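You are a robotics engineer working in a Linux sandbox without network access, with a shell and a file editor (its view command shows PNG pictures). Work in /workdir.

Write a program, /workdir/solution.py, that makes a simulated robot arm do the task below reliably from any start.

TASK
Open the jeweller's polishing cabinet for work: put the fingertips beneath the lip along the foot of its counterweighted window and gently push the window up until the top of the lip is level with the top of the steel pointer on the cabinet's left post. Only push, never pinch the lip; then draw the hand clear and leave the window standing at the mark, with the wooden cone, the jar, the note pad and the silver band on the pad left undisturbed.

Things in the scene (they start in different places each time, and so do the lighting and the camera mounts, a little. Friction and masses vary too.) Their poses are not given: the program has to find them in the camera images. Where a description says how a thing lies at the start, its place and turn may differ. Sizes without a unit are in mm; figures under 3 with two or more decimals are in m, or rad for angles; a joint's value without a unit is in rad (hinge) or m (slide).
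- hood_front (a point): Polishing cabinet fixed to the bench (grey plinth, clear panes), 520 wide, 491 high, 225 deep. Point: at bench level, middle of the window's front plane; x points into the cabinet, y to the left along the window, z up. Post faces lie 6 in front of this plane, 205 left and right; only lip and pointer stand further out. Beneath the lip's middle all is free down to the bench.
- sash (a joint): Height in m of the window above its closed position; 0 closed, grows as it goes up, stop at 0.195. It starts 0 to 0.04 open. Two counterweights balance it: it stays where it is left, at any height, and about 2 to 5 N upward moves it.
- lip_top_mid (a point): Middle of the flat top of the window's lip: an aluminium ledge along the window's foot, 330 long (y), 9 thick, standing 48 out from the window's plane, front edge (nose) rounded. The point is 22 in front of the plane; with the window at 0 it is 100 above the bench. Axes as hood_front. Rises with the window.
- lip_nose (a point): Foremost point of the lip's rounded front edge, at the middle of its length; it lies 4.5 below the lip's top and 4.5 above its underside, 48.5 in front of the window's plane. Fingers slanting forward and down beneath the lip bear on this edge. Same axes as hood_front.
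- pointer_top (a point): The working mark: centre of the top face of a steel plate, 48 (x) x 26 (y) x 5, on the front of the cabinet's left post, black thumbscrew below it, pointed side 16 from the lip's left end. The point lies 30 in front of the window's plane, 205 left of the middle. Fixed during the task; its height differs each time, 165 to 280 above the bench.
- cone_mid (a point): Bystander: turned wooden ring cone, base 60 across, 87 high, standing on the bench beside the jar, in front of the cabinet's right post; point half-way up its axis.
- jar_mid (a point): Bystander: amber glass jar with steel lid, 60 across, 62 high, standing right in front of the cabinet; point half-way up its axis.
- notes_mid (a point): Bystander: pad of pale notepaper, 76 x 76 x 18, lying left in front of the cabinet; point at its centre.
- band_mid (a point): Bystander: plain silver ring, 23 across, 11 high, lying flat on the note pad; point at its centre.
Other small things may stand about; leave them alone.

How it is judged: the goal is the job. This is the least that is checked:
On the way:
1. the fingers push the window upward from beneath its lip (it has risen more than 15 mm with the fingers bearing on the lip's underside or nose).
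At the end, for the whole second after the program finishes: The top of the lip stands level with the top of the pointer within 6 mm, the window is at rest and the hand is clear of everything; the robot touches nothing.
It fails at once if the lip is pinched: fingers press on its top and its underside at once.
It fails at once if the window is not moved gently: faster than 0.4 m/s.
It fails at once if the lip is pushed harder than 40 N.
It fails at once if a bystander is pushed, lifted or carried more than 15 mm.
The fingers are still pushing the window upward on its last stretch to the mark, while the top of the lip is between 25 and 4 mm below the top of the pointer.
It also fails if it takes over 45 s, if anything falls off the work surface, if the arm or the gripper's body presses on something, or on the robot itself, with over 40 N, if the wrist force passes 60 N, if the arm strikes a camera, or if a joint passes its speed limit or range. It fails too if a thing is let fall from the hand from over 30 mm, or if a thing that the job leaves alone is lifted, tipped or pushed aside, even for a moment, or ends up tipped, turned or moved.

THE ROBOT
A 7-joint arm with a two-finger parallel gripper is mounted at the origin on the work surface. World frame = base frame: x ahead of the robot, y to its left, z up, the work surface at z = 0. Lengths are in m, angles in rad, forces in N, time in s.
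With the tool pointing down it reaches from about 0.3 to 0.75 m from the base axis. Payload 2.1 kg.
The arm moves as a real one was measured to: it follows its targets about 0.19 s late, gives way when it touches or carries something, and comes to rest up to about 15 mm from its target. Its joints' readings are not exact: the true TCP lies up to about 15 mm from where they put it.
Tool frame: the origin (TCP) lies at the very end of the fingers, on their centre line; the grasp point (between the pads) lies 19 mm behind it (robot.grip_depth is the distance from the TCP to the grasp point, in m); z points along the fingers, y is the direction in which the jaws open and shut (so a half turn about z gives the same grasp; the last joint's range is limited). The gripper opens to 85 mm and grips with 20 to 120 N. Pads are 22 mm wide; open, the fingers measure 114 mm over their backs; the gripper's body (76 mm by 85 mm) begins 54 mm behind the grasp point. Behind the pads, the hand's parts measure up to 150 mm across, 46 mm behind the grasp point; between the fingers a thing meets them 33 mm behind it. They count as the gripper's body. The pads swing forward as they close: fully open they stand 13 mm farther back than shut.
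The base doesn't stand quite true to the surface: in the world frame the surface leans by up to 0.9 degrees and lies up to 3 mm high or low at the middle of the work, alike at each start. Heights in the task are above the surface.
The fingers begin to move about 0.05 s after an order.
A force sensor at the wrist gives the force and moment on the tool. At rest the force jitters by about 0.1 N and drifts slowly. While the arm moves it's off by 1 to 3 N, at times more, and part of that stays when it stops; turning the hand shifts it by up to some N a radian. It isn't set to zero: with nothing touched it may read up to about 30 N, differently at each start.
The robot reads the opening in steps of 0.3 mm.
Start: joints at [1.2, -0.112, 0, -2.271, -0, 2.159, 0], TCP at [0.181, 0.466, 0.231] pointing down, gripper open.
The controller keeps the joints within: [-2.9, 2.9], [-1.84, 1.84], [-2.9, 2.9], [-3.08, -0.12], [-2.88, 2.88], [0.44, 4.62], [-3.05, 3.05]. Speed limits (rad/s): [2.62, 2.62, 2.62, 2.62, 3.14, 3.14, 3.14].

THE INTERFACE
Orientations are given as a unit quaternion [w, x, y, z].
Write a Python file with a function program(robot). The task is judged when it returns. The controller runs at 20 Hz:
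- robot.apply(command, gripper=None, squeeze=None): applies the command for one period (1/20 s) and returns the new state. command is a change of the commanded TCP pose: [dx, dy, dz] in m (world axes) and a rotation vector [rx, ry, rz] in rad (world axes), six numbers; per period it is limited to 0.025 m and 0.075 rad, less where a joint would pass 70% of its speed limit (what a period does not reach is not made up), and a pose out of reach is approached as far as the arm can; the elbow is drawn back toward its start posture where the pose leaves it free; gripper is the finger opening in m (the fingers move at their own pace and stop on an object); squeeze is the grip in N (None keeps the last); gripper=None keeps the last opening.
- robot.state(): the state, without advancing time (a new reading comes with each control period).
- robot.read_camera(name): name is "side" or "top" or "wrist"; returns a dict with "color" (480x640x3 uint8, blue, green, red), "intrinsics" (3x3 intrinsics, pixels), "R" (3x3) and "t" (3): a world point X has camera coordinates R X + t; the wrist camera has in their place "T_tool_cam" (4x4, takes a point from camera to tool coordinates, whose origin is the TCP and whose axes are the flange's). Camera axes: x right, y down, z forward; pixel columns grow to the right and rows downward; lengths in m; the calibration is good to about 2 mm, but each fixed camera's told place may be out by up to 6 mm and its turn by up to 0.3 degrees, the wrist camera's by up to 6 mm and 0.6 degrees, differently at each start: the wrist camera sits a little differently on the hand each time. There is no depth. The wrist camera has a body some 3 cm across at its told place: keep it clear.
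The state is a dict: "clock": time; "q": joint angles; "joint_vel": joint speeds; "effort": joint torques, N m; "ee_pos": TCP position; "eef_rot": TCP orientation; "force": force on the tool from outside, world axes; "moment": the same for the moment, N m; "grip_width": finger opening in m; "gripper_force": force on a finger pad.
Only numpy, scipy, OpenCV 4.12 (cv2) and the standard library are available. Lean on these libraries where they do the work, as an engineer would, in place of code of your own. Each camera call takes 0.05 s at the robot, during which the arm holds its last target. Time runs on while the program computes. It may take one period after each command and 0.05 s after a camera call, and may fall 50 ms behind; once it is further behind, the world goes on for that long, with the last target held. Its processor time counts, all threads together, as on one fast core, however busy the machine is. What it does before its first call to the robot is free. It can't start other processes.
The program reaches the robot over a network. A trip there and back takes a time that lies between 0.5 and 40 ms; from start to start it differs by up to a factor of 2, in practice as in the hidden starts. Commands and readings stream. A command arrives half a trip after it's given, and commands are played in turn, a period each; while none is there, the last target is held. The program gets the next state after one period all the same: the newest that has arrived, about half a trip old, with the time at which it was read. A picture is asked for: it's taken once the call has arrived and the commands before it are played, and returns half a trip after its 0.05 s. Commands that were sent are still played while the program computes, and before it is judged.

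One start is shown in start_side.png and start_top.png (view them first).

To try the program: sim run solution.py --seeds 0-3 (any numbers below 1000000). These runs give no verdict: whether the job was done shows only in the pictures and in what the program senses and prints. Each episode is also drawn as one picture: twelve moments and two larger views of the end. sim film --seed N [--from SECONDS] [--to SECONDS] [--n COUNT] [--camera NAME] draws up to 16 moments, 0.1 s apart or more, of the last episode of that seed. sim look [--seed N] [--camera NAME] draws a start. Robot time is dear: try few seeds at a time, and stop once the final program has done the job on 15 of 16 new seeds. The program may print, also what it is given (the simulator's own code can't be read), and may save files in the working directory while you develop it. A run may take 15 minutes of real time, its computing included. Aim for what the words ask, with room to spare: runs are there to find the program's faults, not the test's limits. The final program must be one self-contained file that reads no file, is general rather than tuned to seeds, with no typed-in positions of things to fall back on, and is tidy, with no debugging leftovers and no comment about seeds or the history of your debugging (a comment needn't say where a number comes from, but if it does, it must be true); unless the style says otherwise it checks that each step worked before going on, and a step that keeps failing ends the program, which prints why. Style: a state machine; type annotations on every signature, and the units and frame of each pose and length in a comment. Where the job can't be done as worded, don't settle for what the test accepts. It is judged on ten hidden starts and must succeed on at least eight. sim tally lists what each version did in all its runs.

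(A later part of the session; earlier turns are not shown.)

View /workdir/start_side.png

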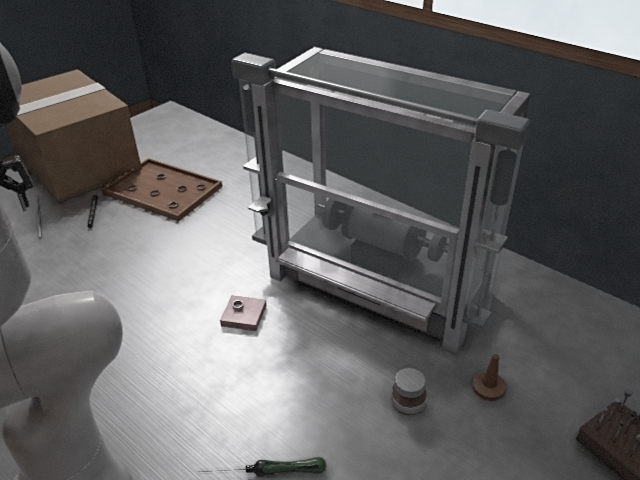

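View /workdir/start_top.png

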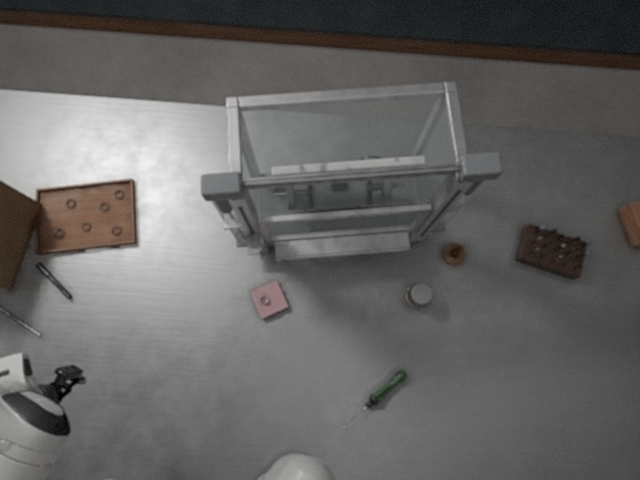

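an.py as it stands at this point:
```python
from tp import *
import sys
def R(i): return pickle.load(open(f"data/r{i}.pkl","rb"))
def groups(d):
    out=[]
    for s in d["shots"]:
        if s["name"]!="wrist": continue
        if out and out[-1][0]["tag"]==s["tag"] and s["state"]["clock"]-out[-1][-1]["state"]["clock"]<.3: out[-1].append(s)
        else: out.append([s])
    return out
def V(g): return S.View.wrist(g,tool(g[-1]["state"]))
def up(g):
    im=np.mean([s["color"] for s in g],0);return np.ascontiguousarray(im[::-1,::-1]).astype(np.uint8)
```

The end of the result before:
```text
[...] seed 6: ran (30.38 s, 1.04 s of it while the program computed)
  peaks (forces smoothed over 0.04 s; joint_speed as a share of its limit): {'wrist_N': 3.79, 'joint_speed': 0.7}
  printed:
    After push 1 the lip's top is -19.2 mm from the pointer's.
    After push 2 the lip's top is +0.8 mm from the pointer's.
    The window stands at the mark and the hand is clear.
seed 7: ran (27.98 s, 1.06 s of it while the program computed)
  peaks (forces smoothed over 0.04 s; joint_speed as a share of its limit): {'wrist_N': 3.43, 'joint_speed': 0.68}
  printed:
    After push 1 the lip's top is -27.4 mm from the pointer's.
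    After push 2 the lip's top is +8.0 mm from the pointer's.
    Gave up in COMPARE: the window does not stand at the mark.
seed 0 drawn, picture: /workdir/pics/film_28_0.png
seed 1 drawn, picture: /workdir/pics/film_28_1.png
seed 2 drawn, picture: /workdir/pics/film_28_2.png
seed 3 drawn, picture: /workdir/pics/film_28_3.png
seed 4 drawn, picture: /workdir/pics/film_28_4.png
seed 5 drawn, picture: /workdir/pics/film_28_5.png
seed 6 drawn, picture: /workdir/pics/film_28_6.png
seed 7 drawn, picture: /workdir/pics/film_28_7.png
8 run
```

```bash
cd /workdir; python3 - <<'E'
from an import *
rows=[]
for i in (0,2,4,7,5):
    d=R(i);G=groups(d);print(i,[g[0]["tag"] for g in G]);G=[g for g in G if g[0]["tag"] in("compare1","compare2","truth")]
    G=[G[0],G[-2],G[-1]]
    rows.append(np.hstack([zoom(up(g),0,640,60,440,1) for g in G]))
cv2.imwrite("pics/a.png",np.vstack(rows))
d=R(1);Ti=np.linalg.inv(d["ev"][2][1]["base_T_work"]);print(d["ev"][2][1])
for t,c,s in d["log"][::4]:
    W=Ti@tool(s);print(t,round(s["clock"],2),(W[:3,3]*1000).round(1),round(S.borne_height(W)*1000,1),s["force"].round(1),s["q"].round(2))
E
```

View /workdir/pics/a.png

View /workdir/pics/film_28_1.png

```text
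0 ['survey0', 'line_up0', 'compare1', 'compare2', 'truth']
2 ['survey0', 'line_up0', 'compare1', 'compare2', 'truth']
4 ['survey0', 'line_up0', 'compare1', 'compare2', 'truth']
7 ['survey0', 'line_up0', 'compare1', 'compare2', 'truth']
5 ['survey0', 'survey0', 'survey0', 'line_up0', 'line_up0', 'compare1', 'compare1', 'compare1', 'truth']
{'base_T_hood': array([[ 0.9855, -0.1693,  0.0143,  0.6701],
       [ 0.1689,  0.9854,  0.0231,  0.0335],
       [-0.018 , -0.0203,  0.9996, -0.0027],
       [ 0.    ,  0.    ,  0.    ,  1.    ]]), 'base_T_work': array([[ 0.9806, -0.1957, -0.0043,  0.6497],
       [ 0.1958,  0.9806,  0.0047,  0.0435],
       [ 0.0033, -0.0055,  1.    ,  0.0123],
       [ 0.    ,  0.    ,  0.    ,  1.    ]]), 'pointer': 0.266959256399423, 'entry': 0.07800000000000001, 'goal': 0.24995925639942296, 'borne': 0.0, 'pushes': 0}
survey0 0.53 [-376.2  504.6  222.1] -213926.9 [ 0.6 -4.3 -2.1] [ 1.2  -0.11 -0.   -2.27  0.    2.16  0.  ]
survey0 0.73 [-376.1  504.6  222.1] -233727.7 [ 0.5 -4.3 -2. ] [ 1.2  -0.11 -0.   -2.27  0.    2.16 -0.  ]
survey0 0.93 [-373.3  501.   221. ] 265602.5 [-0.  -3.6 -2.2] [ 1.19 -0.11 -0.   -2.28 -0.    2.16  0.  ]
survey0 1.13 [-362.3  488.7  222.2] -9169.4 [ 0.1 -3.8 -2.4] [ 1.17 -0.14 -0.01 -2.31 -0.01  2.18  0.01]
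survey0 1.33 [-346.3  467.   227.6] -2797.4 [ 1.1 -4.1 -1.5] [ 1.15 -0.2  -0.02 -2.36 -0.04  2.22  0.04]
survey0 1.53 [-327.2  437.9  235.1] -1328.0 [ 0.2 -3.6 -1.8] [ 1.1  -0.27 -0.04 -2.44 -0.09  2.27  0.07]
survey0 1.73 [-305.2  402.5  243.4] -722.5 [ 0.4 -3.8 -2.4] [ 1.04 -0.36 -0.05 -2.52 -0.14  2.33  0.11]
survey0 1.93 [-281.5  362.8  252.5] -395.6 [ 1.6 -3.8 -2.3] [ 0.96 -0.45 -0.07 -2.6  -0.19  2.39  0.15]
survey0 2.13 [-256.9  320.3  262.1] -191.2 [-0.6 -3.2 -2.2] [ 0.87 -0.53 -0.08 -2.67 -0.24  2.47  0.18]
survey0 2.33 [-232.5  277.   271.9] -51.9 [ 0.5 -4.6 -1.6] [ 0.76 -0.59 -0.1  -2.73 -0.29  2.55  0.2 ]
survey0 2.53 [-209.1  234.8  281.4] 47.6 [-0.  -3.7 -1.8] [ 0.66 -0.63 -0.12 -2.78 -0.33  2.65  0.22]
survey0 2.73 [-187.4  195.3  290.4] 120.6 [ 0.4 -4.9 -1.6] [ 0.56 -0.64 -0.13 -2.81 -0.36  2.76  0.23]
survey0 2.93 [-169.6  159.7  300.3] 174.8 [-0.3 -4.7 -1.4] [ 0.46 -0.63 -0.14 -2.83 -0.38  2.86  0.25]
survey0 3.13 [-154.2  130.1  308.2] 214.1 [-0.3 -4.6 -1.5] [ 0.38 -0.61 -0.14 -2.83 -0.39  2.95  0.27]
survey0 3.33 [-142.2  106.9  311.3] 237.7 [-0.2 -4.6 -2.8] [ 0.32 -0.58 -0.14 -2.83 -0.39  3.02  0.28]
survey0 3.53 [-134.7   90.6  311.8] 250.0 [-0.6 -4.5 -2.5] [ 0.28 -0.55 -0.14 -2.83 -0.39  3.08  0.28]
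survey0 3.73 [-130.6   83.   312.1] 256.1 [ 0.3 -4.5 -2.5] [ 0.26 -0.54 -0.14 -2.83 -0.39  3.11  0.29]
survey0 3.93 [-129.4   82.5  312.3] 257.9 [-0.1 -4.2 -2.5] [ 0.25 -0.53 -0.13 -2.83 -0.39  3.11  0.29]
line_up0 4.64 [-129.1   83.5  312.8] 258.7 [ 0.1 -4.3 -2.4] [ 0.24 -0.53 -0.12 -2.83 -0.37  3.11  0.29]
line_up0 4.84 [-127.6   82.8  311.6] 259.3 [ 0.1 -4.1 -1.7] [ 0.24 -0.52 -0.11 -2.83 -0.37  3.13  0.29]
line_up0 5.04 [-121.9   78.3  299. ] 252.7 [-0.4 -4.1 -1.2] [ 0.2  -0.47 -0.09 -2.83 -0.37  3.19  0.29]
line_up0 5.24 [-114.4   70.2  268.1] 228.8 [ 0.2 -3.5 -2.6] [ 0.1  -0.36 -0.02 -2.84 -0.35  3.31  0.28]
line_up0 5.44 [-106.    58.8  225.4] 193.4 [ 0.5 -4.4 -2.4] [-0.02 -0.2   0.1  -2.84 -0.25  3.47  0.18]
line_up0 5.64 [-97.9  46.7 179.5] 154.7 [ 0.7 -4.5 -2.6] [-0.06 -0.02  0.13 -2.81 -0.14  3.61  0.07]
line_up0 5.84 [-85.7  37.9 137.6] 123.9 [ 0.4 -4.3 -2.3] [-0.06  0.15  0.13 -2.76 -0.11  3.73  0.01]
line_up0 6.04 [-75.1  29.8 102.9] 99.2 [ 0.5 -5.  -2.3] [-0.06  0.3   0.11 -2.7  -0.11  3.8  -0.02]
line_up0 6.24 [-68.1  24.6  81.9] 84.8 [ 0.2 -4.1 -2.4] [-0.06  0.38  0.1  -2.65 -0.11  3.84 -0.03]
line_up0 6.44 [-64.5  23.6  77. ] 83.5 [ 0.2 -4.2 -2.5] [-0.06  0.41  0.1  -2.64 -0.11  3.85 -0.04]
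enter0 6.91 [-63.   23.3  78.1] 86.0 [ 0.1 -4.4 -2.2] [-0.06  0.41  0.1  -2.63 -0.11  3.85 -0.04]
enter0 7.11 [-63.   23.5  81.3] 89.4 [ 0.6 -4.  -1.8] [-0.06  0.41  0.1  -2.64 -0.11  3.87 -0.04]
enter0 7.31 [-72.6  27.2  82.6] 82.4 [-0.6 -4.7 -2.2] [-0.07  0.4   0.1  -2.67 -0.12  3.91 -0.05]
enter0 7.51 [-76.6  27.8  83.3] 79.5 [-0.2 -4.6 -2. ] [-0.07  0.4   0.1  -2.68 -0.12  3.92 -0.05]
enter0 7.71 [-76.4  27.8  84.6] 81.1 [ 0.4 -4.4 -2.2] [-0.07  0.39  0.1  -2.68 -0.12  3.92 -0.05]
enter0 7.91 [-78.8  29.   86.4] 80.8 [ 0.3 -4.5 -2.2] [-0.07  0.38  0.1  -2.69 -0.14  3.92 -0.05]
enter0 8.11 [-83.   28.5  90.2] 80.9 [ 0.1 -4.5 -2. ] [-0.08  0.37  0.1  -2.71 -0.15  3.92 -0.05]
enter0 8.31 [-84.4  28.5  91.7] 81.2 [ 0.1 -4.3 -2. ] [-0.08  0.36  0.1  -2.72 -0.15  3.92 -0.05]
enter0 8.51 [-84.6  28.5  91.7] 81.0 [ 0.2 -4.5 -2.1] [-0.08  0.36  0.1  -2.72 -0.15  3.92 -0.05]
enter0 8.71 [-84.4  28.5  91.2] 80.7 [-0.2 -4.6 -2. ] [-0.08  0.36  0.1  -2.71 -0.15  3.92 -0.05]
enter0 8.91 [-76.8  27.6  84. ] 80.1 [-0.8 -4.8 -2.5] [-0.08  0.4   0.1  -2.68 -0.15  3.92 -0.05]
enter0 9.11 [-62.7  28.2  70.2] 78.8 [ 0.1 -4.9 -2.2] [-0.08  0.46  0.1  -2.63 -0.15  3.92 -0.05]
enter0 9.31 [-51.9  29.4  58.1] 76.4 [ 0.5 -4.1 -2.6] [-0.07  0.51  0.1  -2.58 -0.15  3.92 -0.05]
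enter0 9.51 [-48.1  29.4  53.9] 75.6 [ 0.2 -4.6 -2.4] [-0.07  0.53  0.1  -2.56 -0.15  3.92 -0.05]
enter0 9.71 [-47.4  29.2  54.1] 76.4 [ 0.2 -4.4 -2.1] [-0.07  0.53  0.1  -2.56 -0.15  3.92 -0.05]
enter0 9.91 [-45.5  29.1  54. ] 78.0 [-0.2 -4.6 -2.1] [-0.07  0.53  0.1  -2.55 -0.15  3.92 -0.06]
enter0 10.11 [-40.   31.   50.9] 79.8 [ 0.3 -4.3 -1.9] [-0.06  0.55  0.1  -2.53 -0.13  3.92 -0.06]
enter0 10.31 [-37.9  32.3  48.8] 79.5 [ 0.4 -4.5 -2.3] [-0.05  0.55  0.1  -2.53 -0.12  3.92 -0.06]
push0 10.51 [-37.6  32.2  48.6] 79.6 [ 0.4 -4.5 -2.1] [-0.05  0.56  0.1  -2.53 -0.12  3.92 -0.06]
push0 10.71 [-37.1  32.1  49. ] 80.4 [ 0.3 -4.5 -2.2] [-0.05  0.56  0.1  -2.52 -0.12  3.92 -0.06]
push0 10.91 [-35.7  31.8  50.5] 83.1 [ 0.5 -4.3 -2.2] [-0.05  0.55  0.1  -2.52 -0.12  3.92 -0.06]
push0 11.11 [-33.4  31.   55.9] 90.4 [ 0.  -4.4 -2.2] [-0.05  0.54  0.1  -2.52 -0.12  3.9  -0.06]
push0 11.31 [-30.2  30.   63.7] 100.8 [ 0.1 -4.1 -2.1] [-0.05  0.52  0.1  -2.52 -0.12  3.89 -0.06]
push0 11.51 [-29.   29.3  70.9] 109.1 [ 0.5 -4.8 -2.5] [-0.05  0.5   0.1  -2.53 -0.12  3.88 -0.06]
push0 11.71 [-30.3  29.1  77.6] 114.6 [ 0.2 -4.8 -2.5] [-0.05  0.48  0.1  -2.54 -0.12  3.86 -0.06]
push0 11.91 [-33.2  29.1  82.1] 116.9 [ 0.1 -4.4 -3.8] [-0.05  0.45  0.1  -2.55 -0.12  3.85 -0.06]
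push0 12.11 [-36.4  29.3  84.9] 117.1 [ 0.3 -4.5 -5.9] [-0.05  0.43  0.1  -2.56 -0.12  3.83 -0.06]
push0 12.31 [-38.4  29.2  88.4] 119.0 [ 0.2 -4.1 -6. ] [-0.05  0.41  0.1  -2.57 -0.12  3.82 -0.06]
push0 12.51 [-38.7  29.   94.6] 125.0 [-0.4 -4.1 -5.3] [-0.05  0.39  0.1  -2.58 -0.12  3.8  -0.06]
push0 12.71 [-38.8  28.8 101.8] 132.1 [-0.5 -4.7 -5.3] [-0.05  0.37  0.1  -2.59 -0.12  3.78 -0.05]
push0 12.91 [-38.8  28.7 108.8] 139.1 [-0.1 -4.6 -6. ] [-0.05  0.34  0.1  -2.59 -0.12  3.76 -0.05]
push0 13.11 [-38.9  28.5 115.7] 145.9 [-0.7 -4.4 -5.8] [-0.06  0.32  0.11 -2.6  -0.13  3.74 -0.04]
push0 13.31 [-38.9  28.4 123.5] 153.8 [-0.7 -4.7 -6.3] [-0.06  0.29  0.11 -2.6  -0.14  3.72 -0.03]
push0 13.51 [-39.1  28.2 134.2] 164.5 [-1.6 -5.3 -6. ] [-0.07  0.26  0.11 -2.61 -0.16  3.69 -0.01]
push0 13.71 [-39.2  28.  146.5] 176.6 [-2.  -5.7 -6.4] [-0.08  0.22  0.12 -2.61 -0.18  3.66  0.01]
push0 13.91 [-39.4  27.7 158.6] 188.6 [-1.9 -6.3 -6.2] [-0.09  0.18  0.12 -2.62 -0.21  3.62  0.04]
push0 14.11 [-39.5  27.5 170.5] 200.4 [-2.1 -6.7 -5.9] [-0.1   0.14  0.12 -2.62 -0.24  3.59  0.07]
push0 14.31 [-39.8  27.3 182.7] 212.3 [ 0.2 -6.8 -6.2] [-0.11  0.11  0.12 -2.62 -0.29  3.56  0.12]
push0 14.51 [-40.6  28.1 195. ] 223.8 [-0.2 -6.3 -6.2] [-0.13  0.07  0.12 -2.62 -0.35  3.53  0.17]
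push0 14.71 [-41.8  30.  203.9] 231.6 [-0.2 -6.8 -5.7] [-0.14  0.04  0.12 -2.62 -0.41  3.5   0.22]
push0 14.91 [-42.3  30.5 209.6] 236.9 [-0.7 -6.8 -5.5] [-0.14  0.02  0.12 -2.61 -0.46  3.48  0.27]
push0 15.11 [-42.4  30.3 213.3] 240.5 [-1.1 -6.7 -5.7] [-0.14  0.02  0.11 -2.61 -0.5   3.47  0.31]
push0 15.31 [-42.5  30.2 215.5] 242.7 [-1.6 -5.9 -6.1] [-0.13  0.01  0.1  -2.6  -0.54  3.46  0.34]
push0 15.51 [-42.5  30.2 216.9] 244.1 [-2.1 -6.1 -5.8] [-0.13  0.01  0.08 -2.6  -0.57  3.46  0.36]
push0 15.71 [-42.6  30.2 217.9] 245.1 [-3.1 -6.3 -6. ] [-0.12  0.    0.07 -2.6  -0.59  3.45  0.38]
push0 15.91 [-42.6  30.1 218.7] 245.9 [-3.6 -6.2 -6. ] [-0.1   0.    0.05 -2.59 -0.61  3.45  0.4 ]
push0 16.11 [-42.7  30.1 219.2] 246.4 [-4.4 -6.9 -5.8] [-0.09 -0.    0.04 -2.59 -0.63  3.44  0.41]
push0 16.31 [-42.7  30.1 219.6] 246.8 [-4.9 -6.6 -5.8] [-0.09 -0.    0.03 -2.59 -0.64  3.44  0.43]
push0 16.51 [-42.7  30.1 219.9] 247.1 [-5.5 -7.  -5.9] [-0.08 -0.    0.02 -2.58 -0.66  3.43  0.44]
push0 16.71 [-42.8  30.1 220.3] 247.4 [-6.1 -6.9 -5.9] [-0.07 -0.    0.01 -2.58 -0.68  3.43  0.46]
push0 16.91 [-42.8  30.  220.6] 247.8 [-6.7 -7.1 -5.9] [-0.06 -0.   -0.   -2.58 -0.7   3.43  0.48]
push0 17.11 [-42.9  30.  220.9] 248.1 [-7.4 -7.2 -5.6] [-0.05 -0.   -0.02 -2.57 -0.72  3.42  0.5 ]
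push0 17.31 [-42.9  30.  221.3] 248.4 [-7.9 -7.2 -5.9] [-0.05 -0.01 -0.03 -2.57 -0.74  3.42  0.51]
push0 17.51 [-43.   30.  221.6] 248.8 [-8.5 -7.4 -6. ] [-0.04 -0.01 -0.03 -2.56 -0.76  3.41  0.54]
push0 17.71 [-43.   29.9 221.9] 249.1 [-9.3 -7.3 -5.9] [-0.04 -0.01 -0.04 -2.56 -0.79  3.41  0.56]
push0 17.91 [-43.   29.9 222.1] 249.3 [-9.2 -7.3 -5.7] [-0.03 -0.01 -0.05 -2.56 -0.8   3.41  0.57]
withdraw1 18.11 [-43.   29.9 222.1] 249.3 [-9.3 -7.4 -5.6] [-0.03 -0.01 -0.05 -2.56 -0.8   3.41  0.57]
withdraw1 18.31 [-42.6  30.  222.2] 249.5 [-10.4  -7.3  -3.3] [-0.02 -0.01 -0.03 -2.58 -0.67  3.42  0.47]
withdraw1 18.51 [-42.1  30.2 222.7] 249.9 [-1.3 -5.5 -5.1] [-0.02 -0.01 -0.01 -2.62 -0.48  3.47  0.32]
withdraw1 18.71 [-43.6  31.6 224.3] 249.8 [ 0.8 -5.2 -3.8] [-0.02 -0.01 -0.01 -2.63 -0.47  3.49  0.3 ]
withdraw1 18.91 [-52.8  31.5 232.2] 249.6 [ 0.2 -4.9 -2.3] [-0.01 -0.05 -0.02 -2.66 -0.47  3.51  0.3 ]
truth 19.11 [-59.7  30.6 238.7] 250.2 [-0.1 -4.9 -2.3] [-0.01 -0.08 -0.03 -2.68 -0.48  3.51  0.3 ]
truth 19.31 [-60.1  36.4 242.7] 254.1 [ 1.  -6.  -2.3] [-0.   -0.08 -0.01 -2.7  -0.4   3.53  0.25]
truth 19.51 [-58.4  66.9 255. ] 268.5 [ 0.7 -4.3 -2.1] [ 0.   -0.08  0.13 -2.75 -0.11  3.64  0.08]
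truth 19.71 [-63.3 105.8 266.8] 278.3 [-0.7 -4.6 -1.9] [ 0.06 -0.07  0.24 -2.78  0.15  3.78 -0.05]
truth 19.91 [-66.9 124.5 269. ] 279.3 [ 0.1 -3.7 -2.4] [ 0.1  -0.04  0.28 -2.79  0.25  3.87 -0.1 ]
truth 20.11 [-67.  123.5 267.7] 278.1 [ 0.  -4.3 -2.6] [ 0.11 -0.03  0.27 -2.79  0.27  3.88 -0.11]
```

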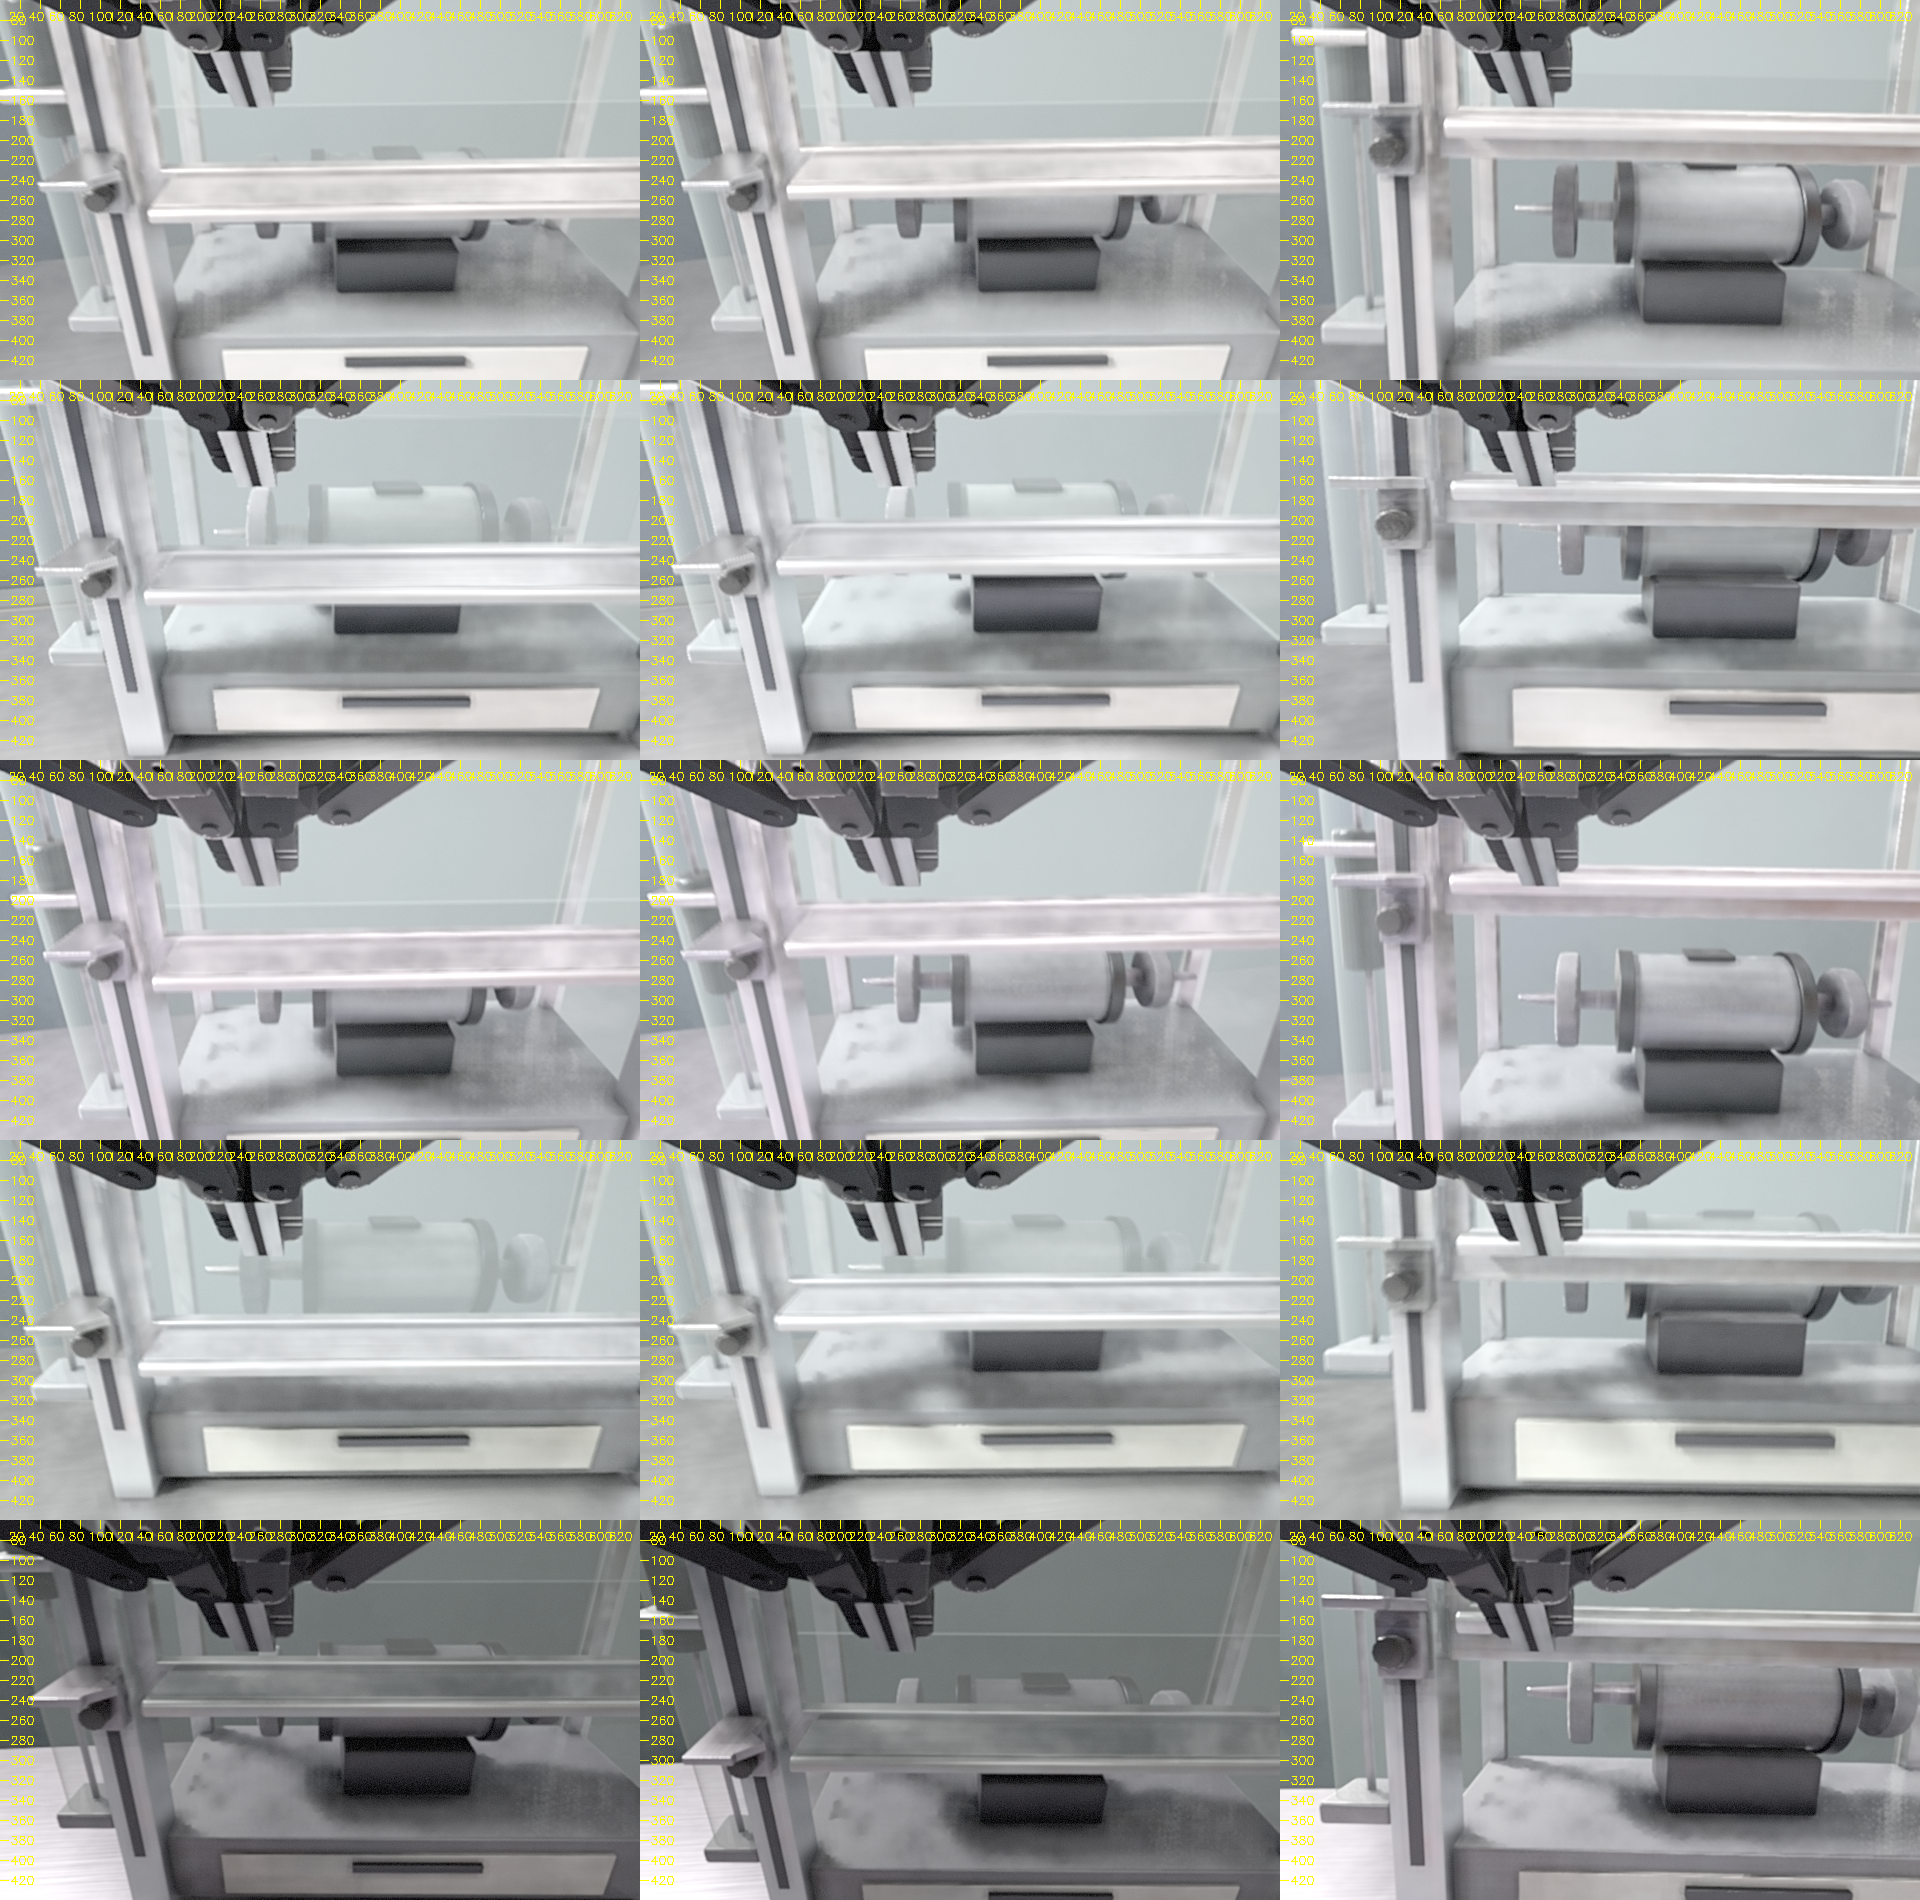

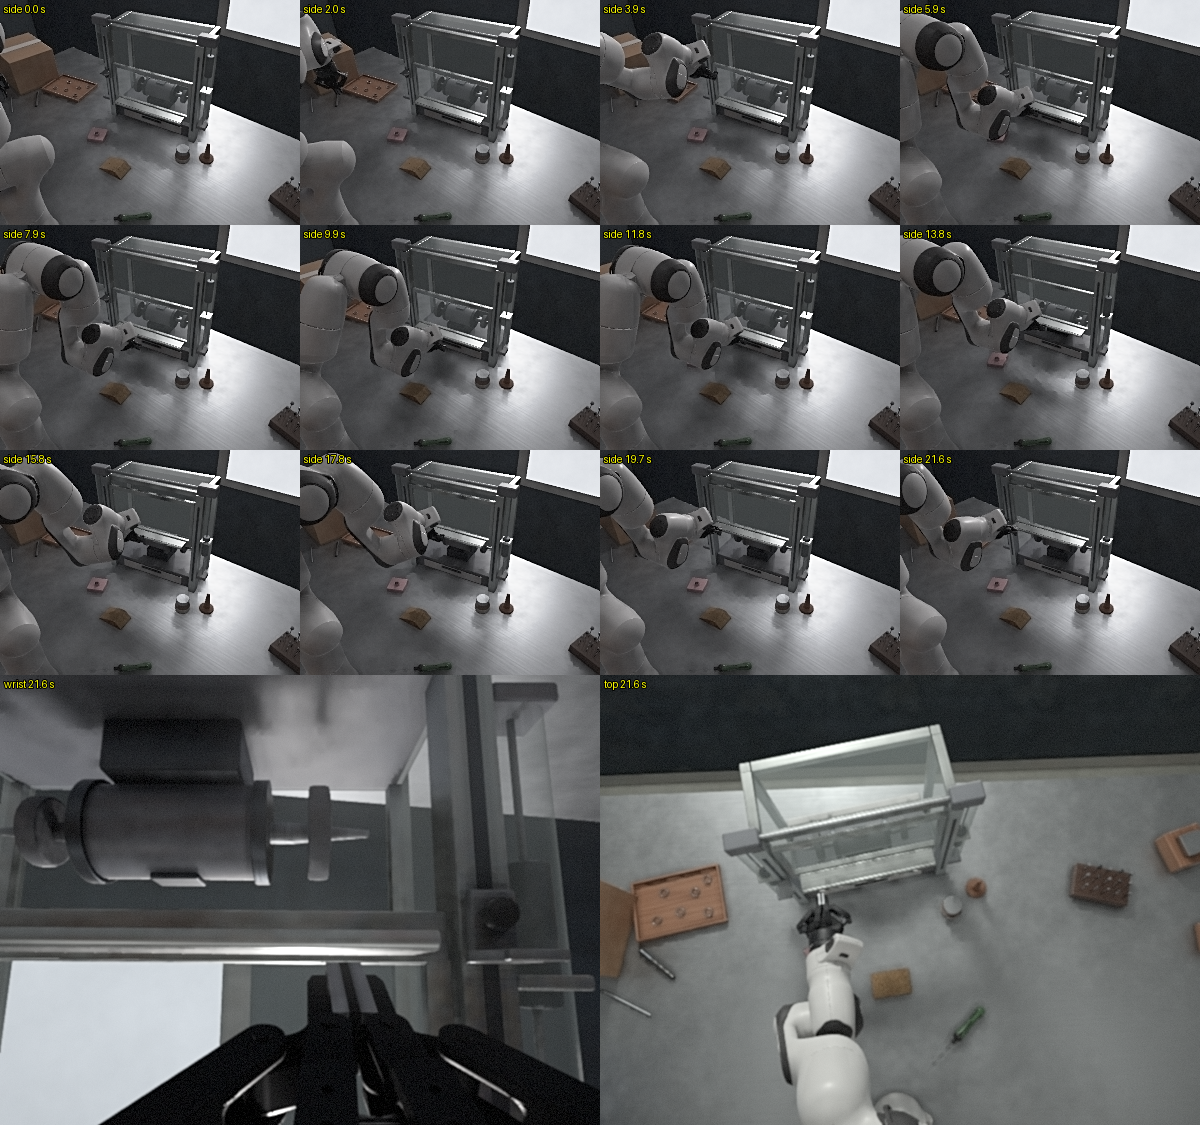

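```bash
cd /workdir; python3 - <<'E'
from an import *
ims=[]
for i in (0,1,2,3,4,5,6,7,11,12):
    d=R(i);G=groups(d);T0=d["ev"][0][1]["base_T_hood"];print(i,"coarse",fmt(T0));Th=d["ev"][1][1]["base_T_hood"]
    for g in G:
        tag=g[0]["tag"]
        if tag[:4] in("ente","push","trut"):continue
        v=V(g);T=T0 if tag=="survey0" else Th;sl=.035 if tag=="survey0" else .015
        A=S.align_front(v,T,sl)
        try: F=S.fit_cabinet(v,T,sl);print("  ",tag,fmt(A),fmt(F))
        except S.StepFailed as e: F=A;print("  ",tag,fmt(A),e)
        if i in(1,5) and len(ims)<6: ims.append(draw(v,F,s=1.5))
cv2.imwrite("pics/a.png",np.vstack([np.hstack(ims[k:k+2]) for k in(0,2,4)]))
E
```

View /workdir/pics/a.png

```text
0 coarse [679.9  -1.2   0.    0.    0.  -11.5]
   survey0 [678.9  -7.1  18.    0.    0.   -9.5] [682.5  -6.3  15.8  -0.4  -0.9 -10.5]
   line_up0 [682.6  -6.3  11.8  -0.4  -0.9  -8.8] [681.   -3.5  12.   -0.5  -0.6 -10.4]
   compare1 [682.5  -6.3  15.8  -0.4  -0.9 -10.5] [681.4  -7.6  14.3  -0.5  -0.6 -10.5]
   compare2 [682.5  -6.3  13.8  -0.4  -0.9 -10.5] [680.9  -6.9  14.4  -0.5  -0.4 -10.4]
1 coarse [647.9  51.1   0.    0.    0.   10.5]
   survey0 [671.2  35.1  -4.    0.    0.   10.5] [670.1  33.5  -2.7  -1.3   0.9   9.7]
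   line_up0 [659.1  40.    9.3  -1.3   0.9   9.7] [649.7  43.5  12.3  -0.3  -0.2  11.3]
2 coarse [683.9 -87.    0.    0.    0.  -10. ]
   survey0 [683.4 -91.   18.    0.    0.   -8. ] [687.5 -91.4  12.    0.2  -0.8  -8.6]
   line_up0 [688.5 -85.4   8.    0.2  -0.8  -8.6] [685.6 -86.1   7.5   0.4  -0.4  -8.3]
   compare1 [687.9 -89.4   8.    0.2  -0.8  -8.6] [685.2 -89.4   9.2   0.3  -0.3  -8.2]
   compare2 [682.9 -88.6  11.9   0.2  -0.8  -8.6] [684.9 -89.4   8.9   0.2  -0.1  -8.3]
3 coarse [ 678.  -113.9    0.     0.     0.     1. ]
   survey0 [ 678.1 -115.9   16.     0.     0.     3. ] [ 681.8 -117.3   12.    -0.3   -1.1    2.4]
   line_up0 [ 681.5 -111.3    8.    -0.3   -1.1    4.2] [ 679.5 -110.8    8.6   -0.2   -0.8    2.7]
   compare1 [ 676.9 -117.5   11.9   -0.3   -1.1    2.4] [ 678.4 -118.     9.4   -0.4   -0.7    2.5]
   compare2 [ 676.9 -117.5   11.9   -0.3   -1.1    2.4] [ 678.5 -118.3    9.3   -0.4   -0.8    2.5]
4 coarse [657.9  20.9   0.    0.    0.  -10.5]
   survey0 [667.7  19.1  12.    0.    0.   -8.5] [671.2  18.3   8.6  -0.3  -0.9  -8.7]
   line_up0 [671.6  20.3   4.6  -0.3  -0.9  -8.7] [669.4  20.7   4.8  -0.4  -0.5  -8.6]
   compare1 [671.2  18.3   8.6  -0.3  -0.9  -8.7] [670.1  16.8   7.6  -0.6  -0.1  -8.7]
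   compare2 [670.9  16.4   8.6  -0.3  -0.9  -8.7] [670.1  16.    7.5  -0.6  -0.1  -8.7]
5 coarse [678.   21.4   0.    0.    0.   -5.5]
   survey0 [712.6  14.1 -30.    0.    0.   -3.5] only 39% of the cabinet's edges fit the wrist view
   survey0 [698.   23.5  -4.    0.    0.   -1.5] only 47% of the cabinet's edges fit the wrist view
   survey0 [698.4  27.5 -26.    0.    0.   -3.5] [699.3  27.2 -28.2  -0.   -0.4  -4. ]
   line_up0 [710.3  42.4 -18.1  -0.   -0.4  -4. ] only 46% of the cabinet's edges fit the wrist view
   line_up0 [714.8  42.1 -12.1  -0.   -0.4  -2.2] [681.4  27.8   1.3   0.3  -0.2  -3.9]
   compare1 [704.5  30.8 -16.2  -0.   -0.4  -4. ] [684.3  24.3   4.1   0.2  -0.5  -4.1]
   compare1 [704.5  30.8 -14.2  -0.   -0.4  -4. ] [684.5  23.8   5.3   0.   -0.4  -4.1]
   compare1 [704.5  30.8 -16.2  -0.   -0.4  -4. ] [684.7  23.2   5.4   0.   -0.5  -4.2]
6 coarse [682.  -56.3   0.    0.    0.   -3. ]
   survey0 [682.  -58.3  18.    0.    0.   -1. ] [685.4 -57.5  14.7  -0.1  -1.1  -2.2]
   line_up0 [685.7 -51.5  10.7  -0.1  -1.1  -2.2] [686.4 -52.9  12.   -0.3  -1.1  -1.9]
   compare1 [685.4 -57.5  16.7  -0.1  -1.1  -2.2] [685.5 -58.9  14.6  -0.5  -0.7  -2. ]
   compare2 [685.4 -57.5  14.7  -0.1  -1.1  -2.2] [685.5 -59.3  14.1  -0.5  -0.8  -2. ]
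7 coarse [672.   47.3   0.    0.    0.   -7. ]
   survey0 [681.5  42.1  16.    0.    0.   -5. ] [683.5  42.3  14.5  -0.2  -1.1  -5.2]
   line_up0 [678.7  44.7  10.4  -0.2  -1.1  -5.2] [680.5  43.1  10.4  -0.4  -0.9  -5.1]
   compare1 [678.5  42.7  14.4  -0.2  -1.1  -5.2] [681.6  40.8  11.9  -0.3  -0.9  -5.1]
   compare2 [683.5  42.2  12.5  -0.2  -1.1  -5.2] [681.8  40.7  11.7  -0.4  -0.9  -5.2]
11 coarse [641.9 -31.1   0.    0.    0.  -11. ]
   survey0 [652.3 -29.1  14.    0.    0.   -9. ] [655.1 -28.7  12.9   0.4  -1.1  -9.5]
   line_up0 [651.3 -21.9   8.8   0.4  -1.1  -9.5] [651.5 -23.6   7.9   0.4  -0.5  -9.4]
   compare1 [650.6 -25.9  10.8   0.4  -1.1  -9.5] [653.3 -27.5   9.6   0.4  -0.8  -9.3]
   compare2 [650.5 -25.9  12.8   0.4  -1.1  -9.5] [653.3 -27.5   9.7   0.4  -0.7  -9.3]
12 coarse [615.9  47.2   0.    0.    0.   -8. ]
   survey0 [615.3  41.2  18.    0.    0.   -6. ] [620.5  40.5  13.3   0.   -0.9  -6.8]
   line_up0 [615.9  45.1   7.3   0.   -0.9  -5.1] [617.4  47.4   7.2   0.   -0.4  -6.4]
   line_up0 [616.3  47.1   9.3   0.   -0.9  -6.8] [617.2  45.6   7.9  -0.   -0.4  -6.7]
   line_up0 [616.1  45.1   7.3   0.   -0.9  -6.8] [616.4  44.8   7.5   0.   -0.2  -6.7]
```

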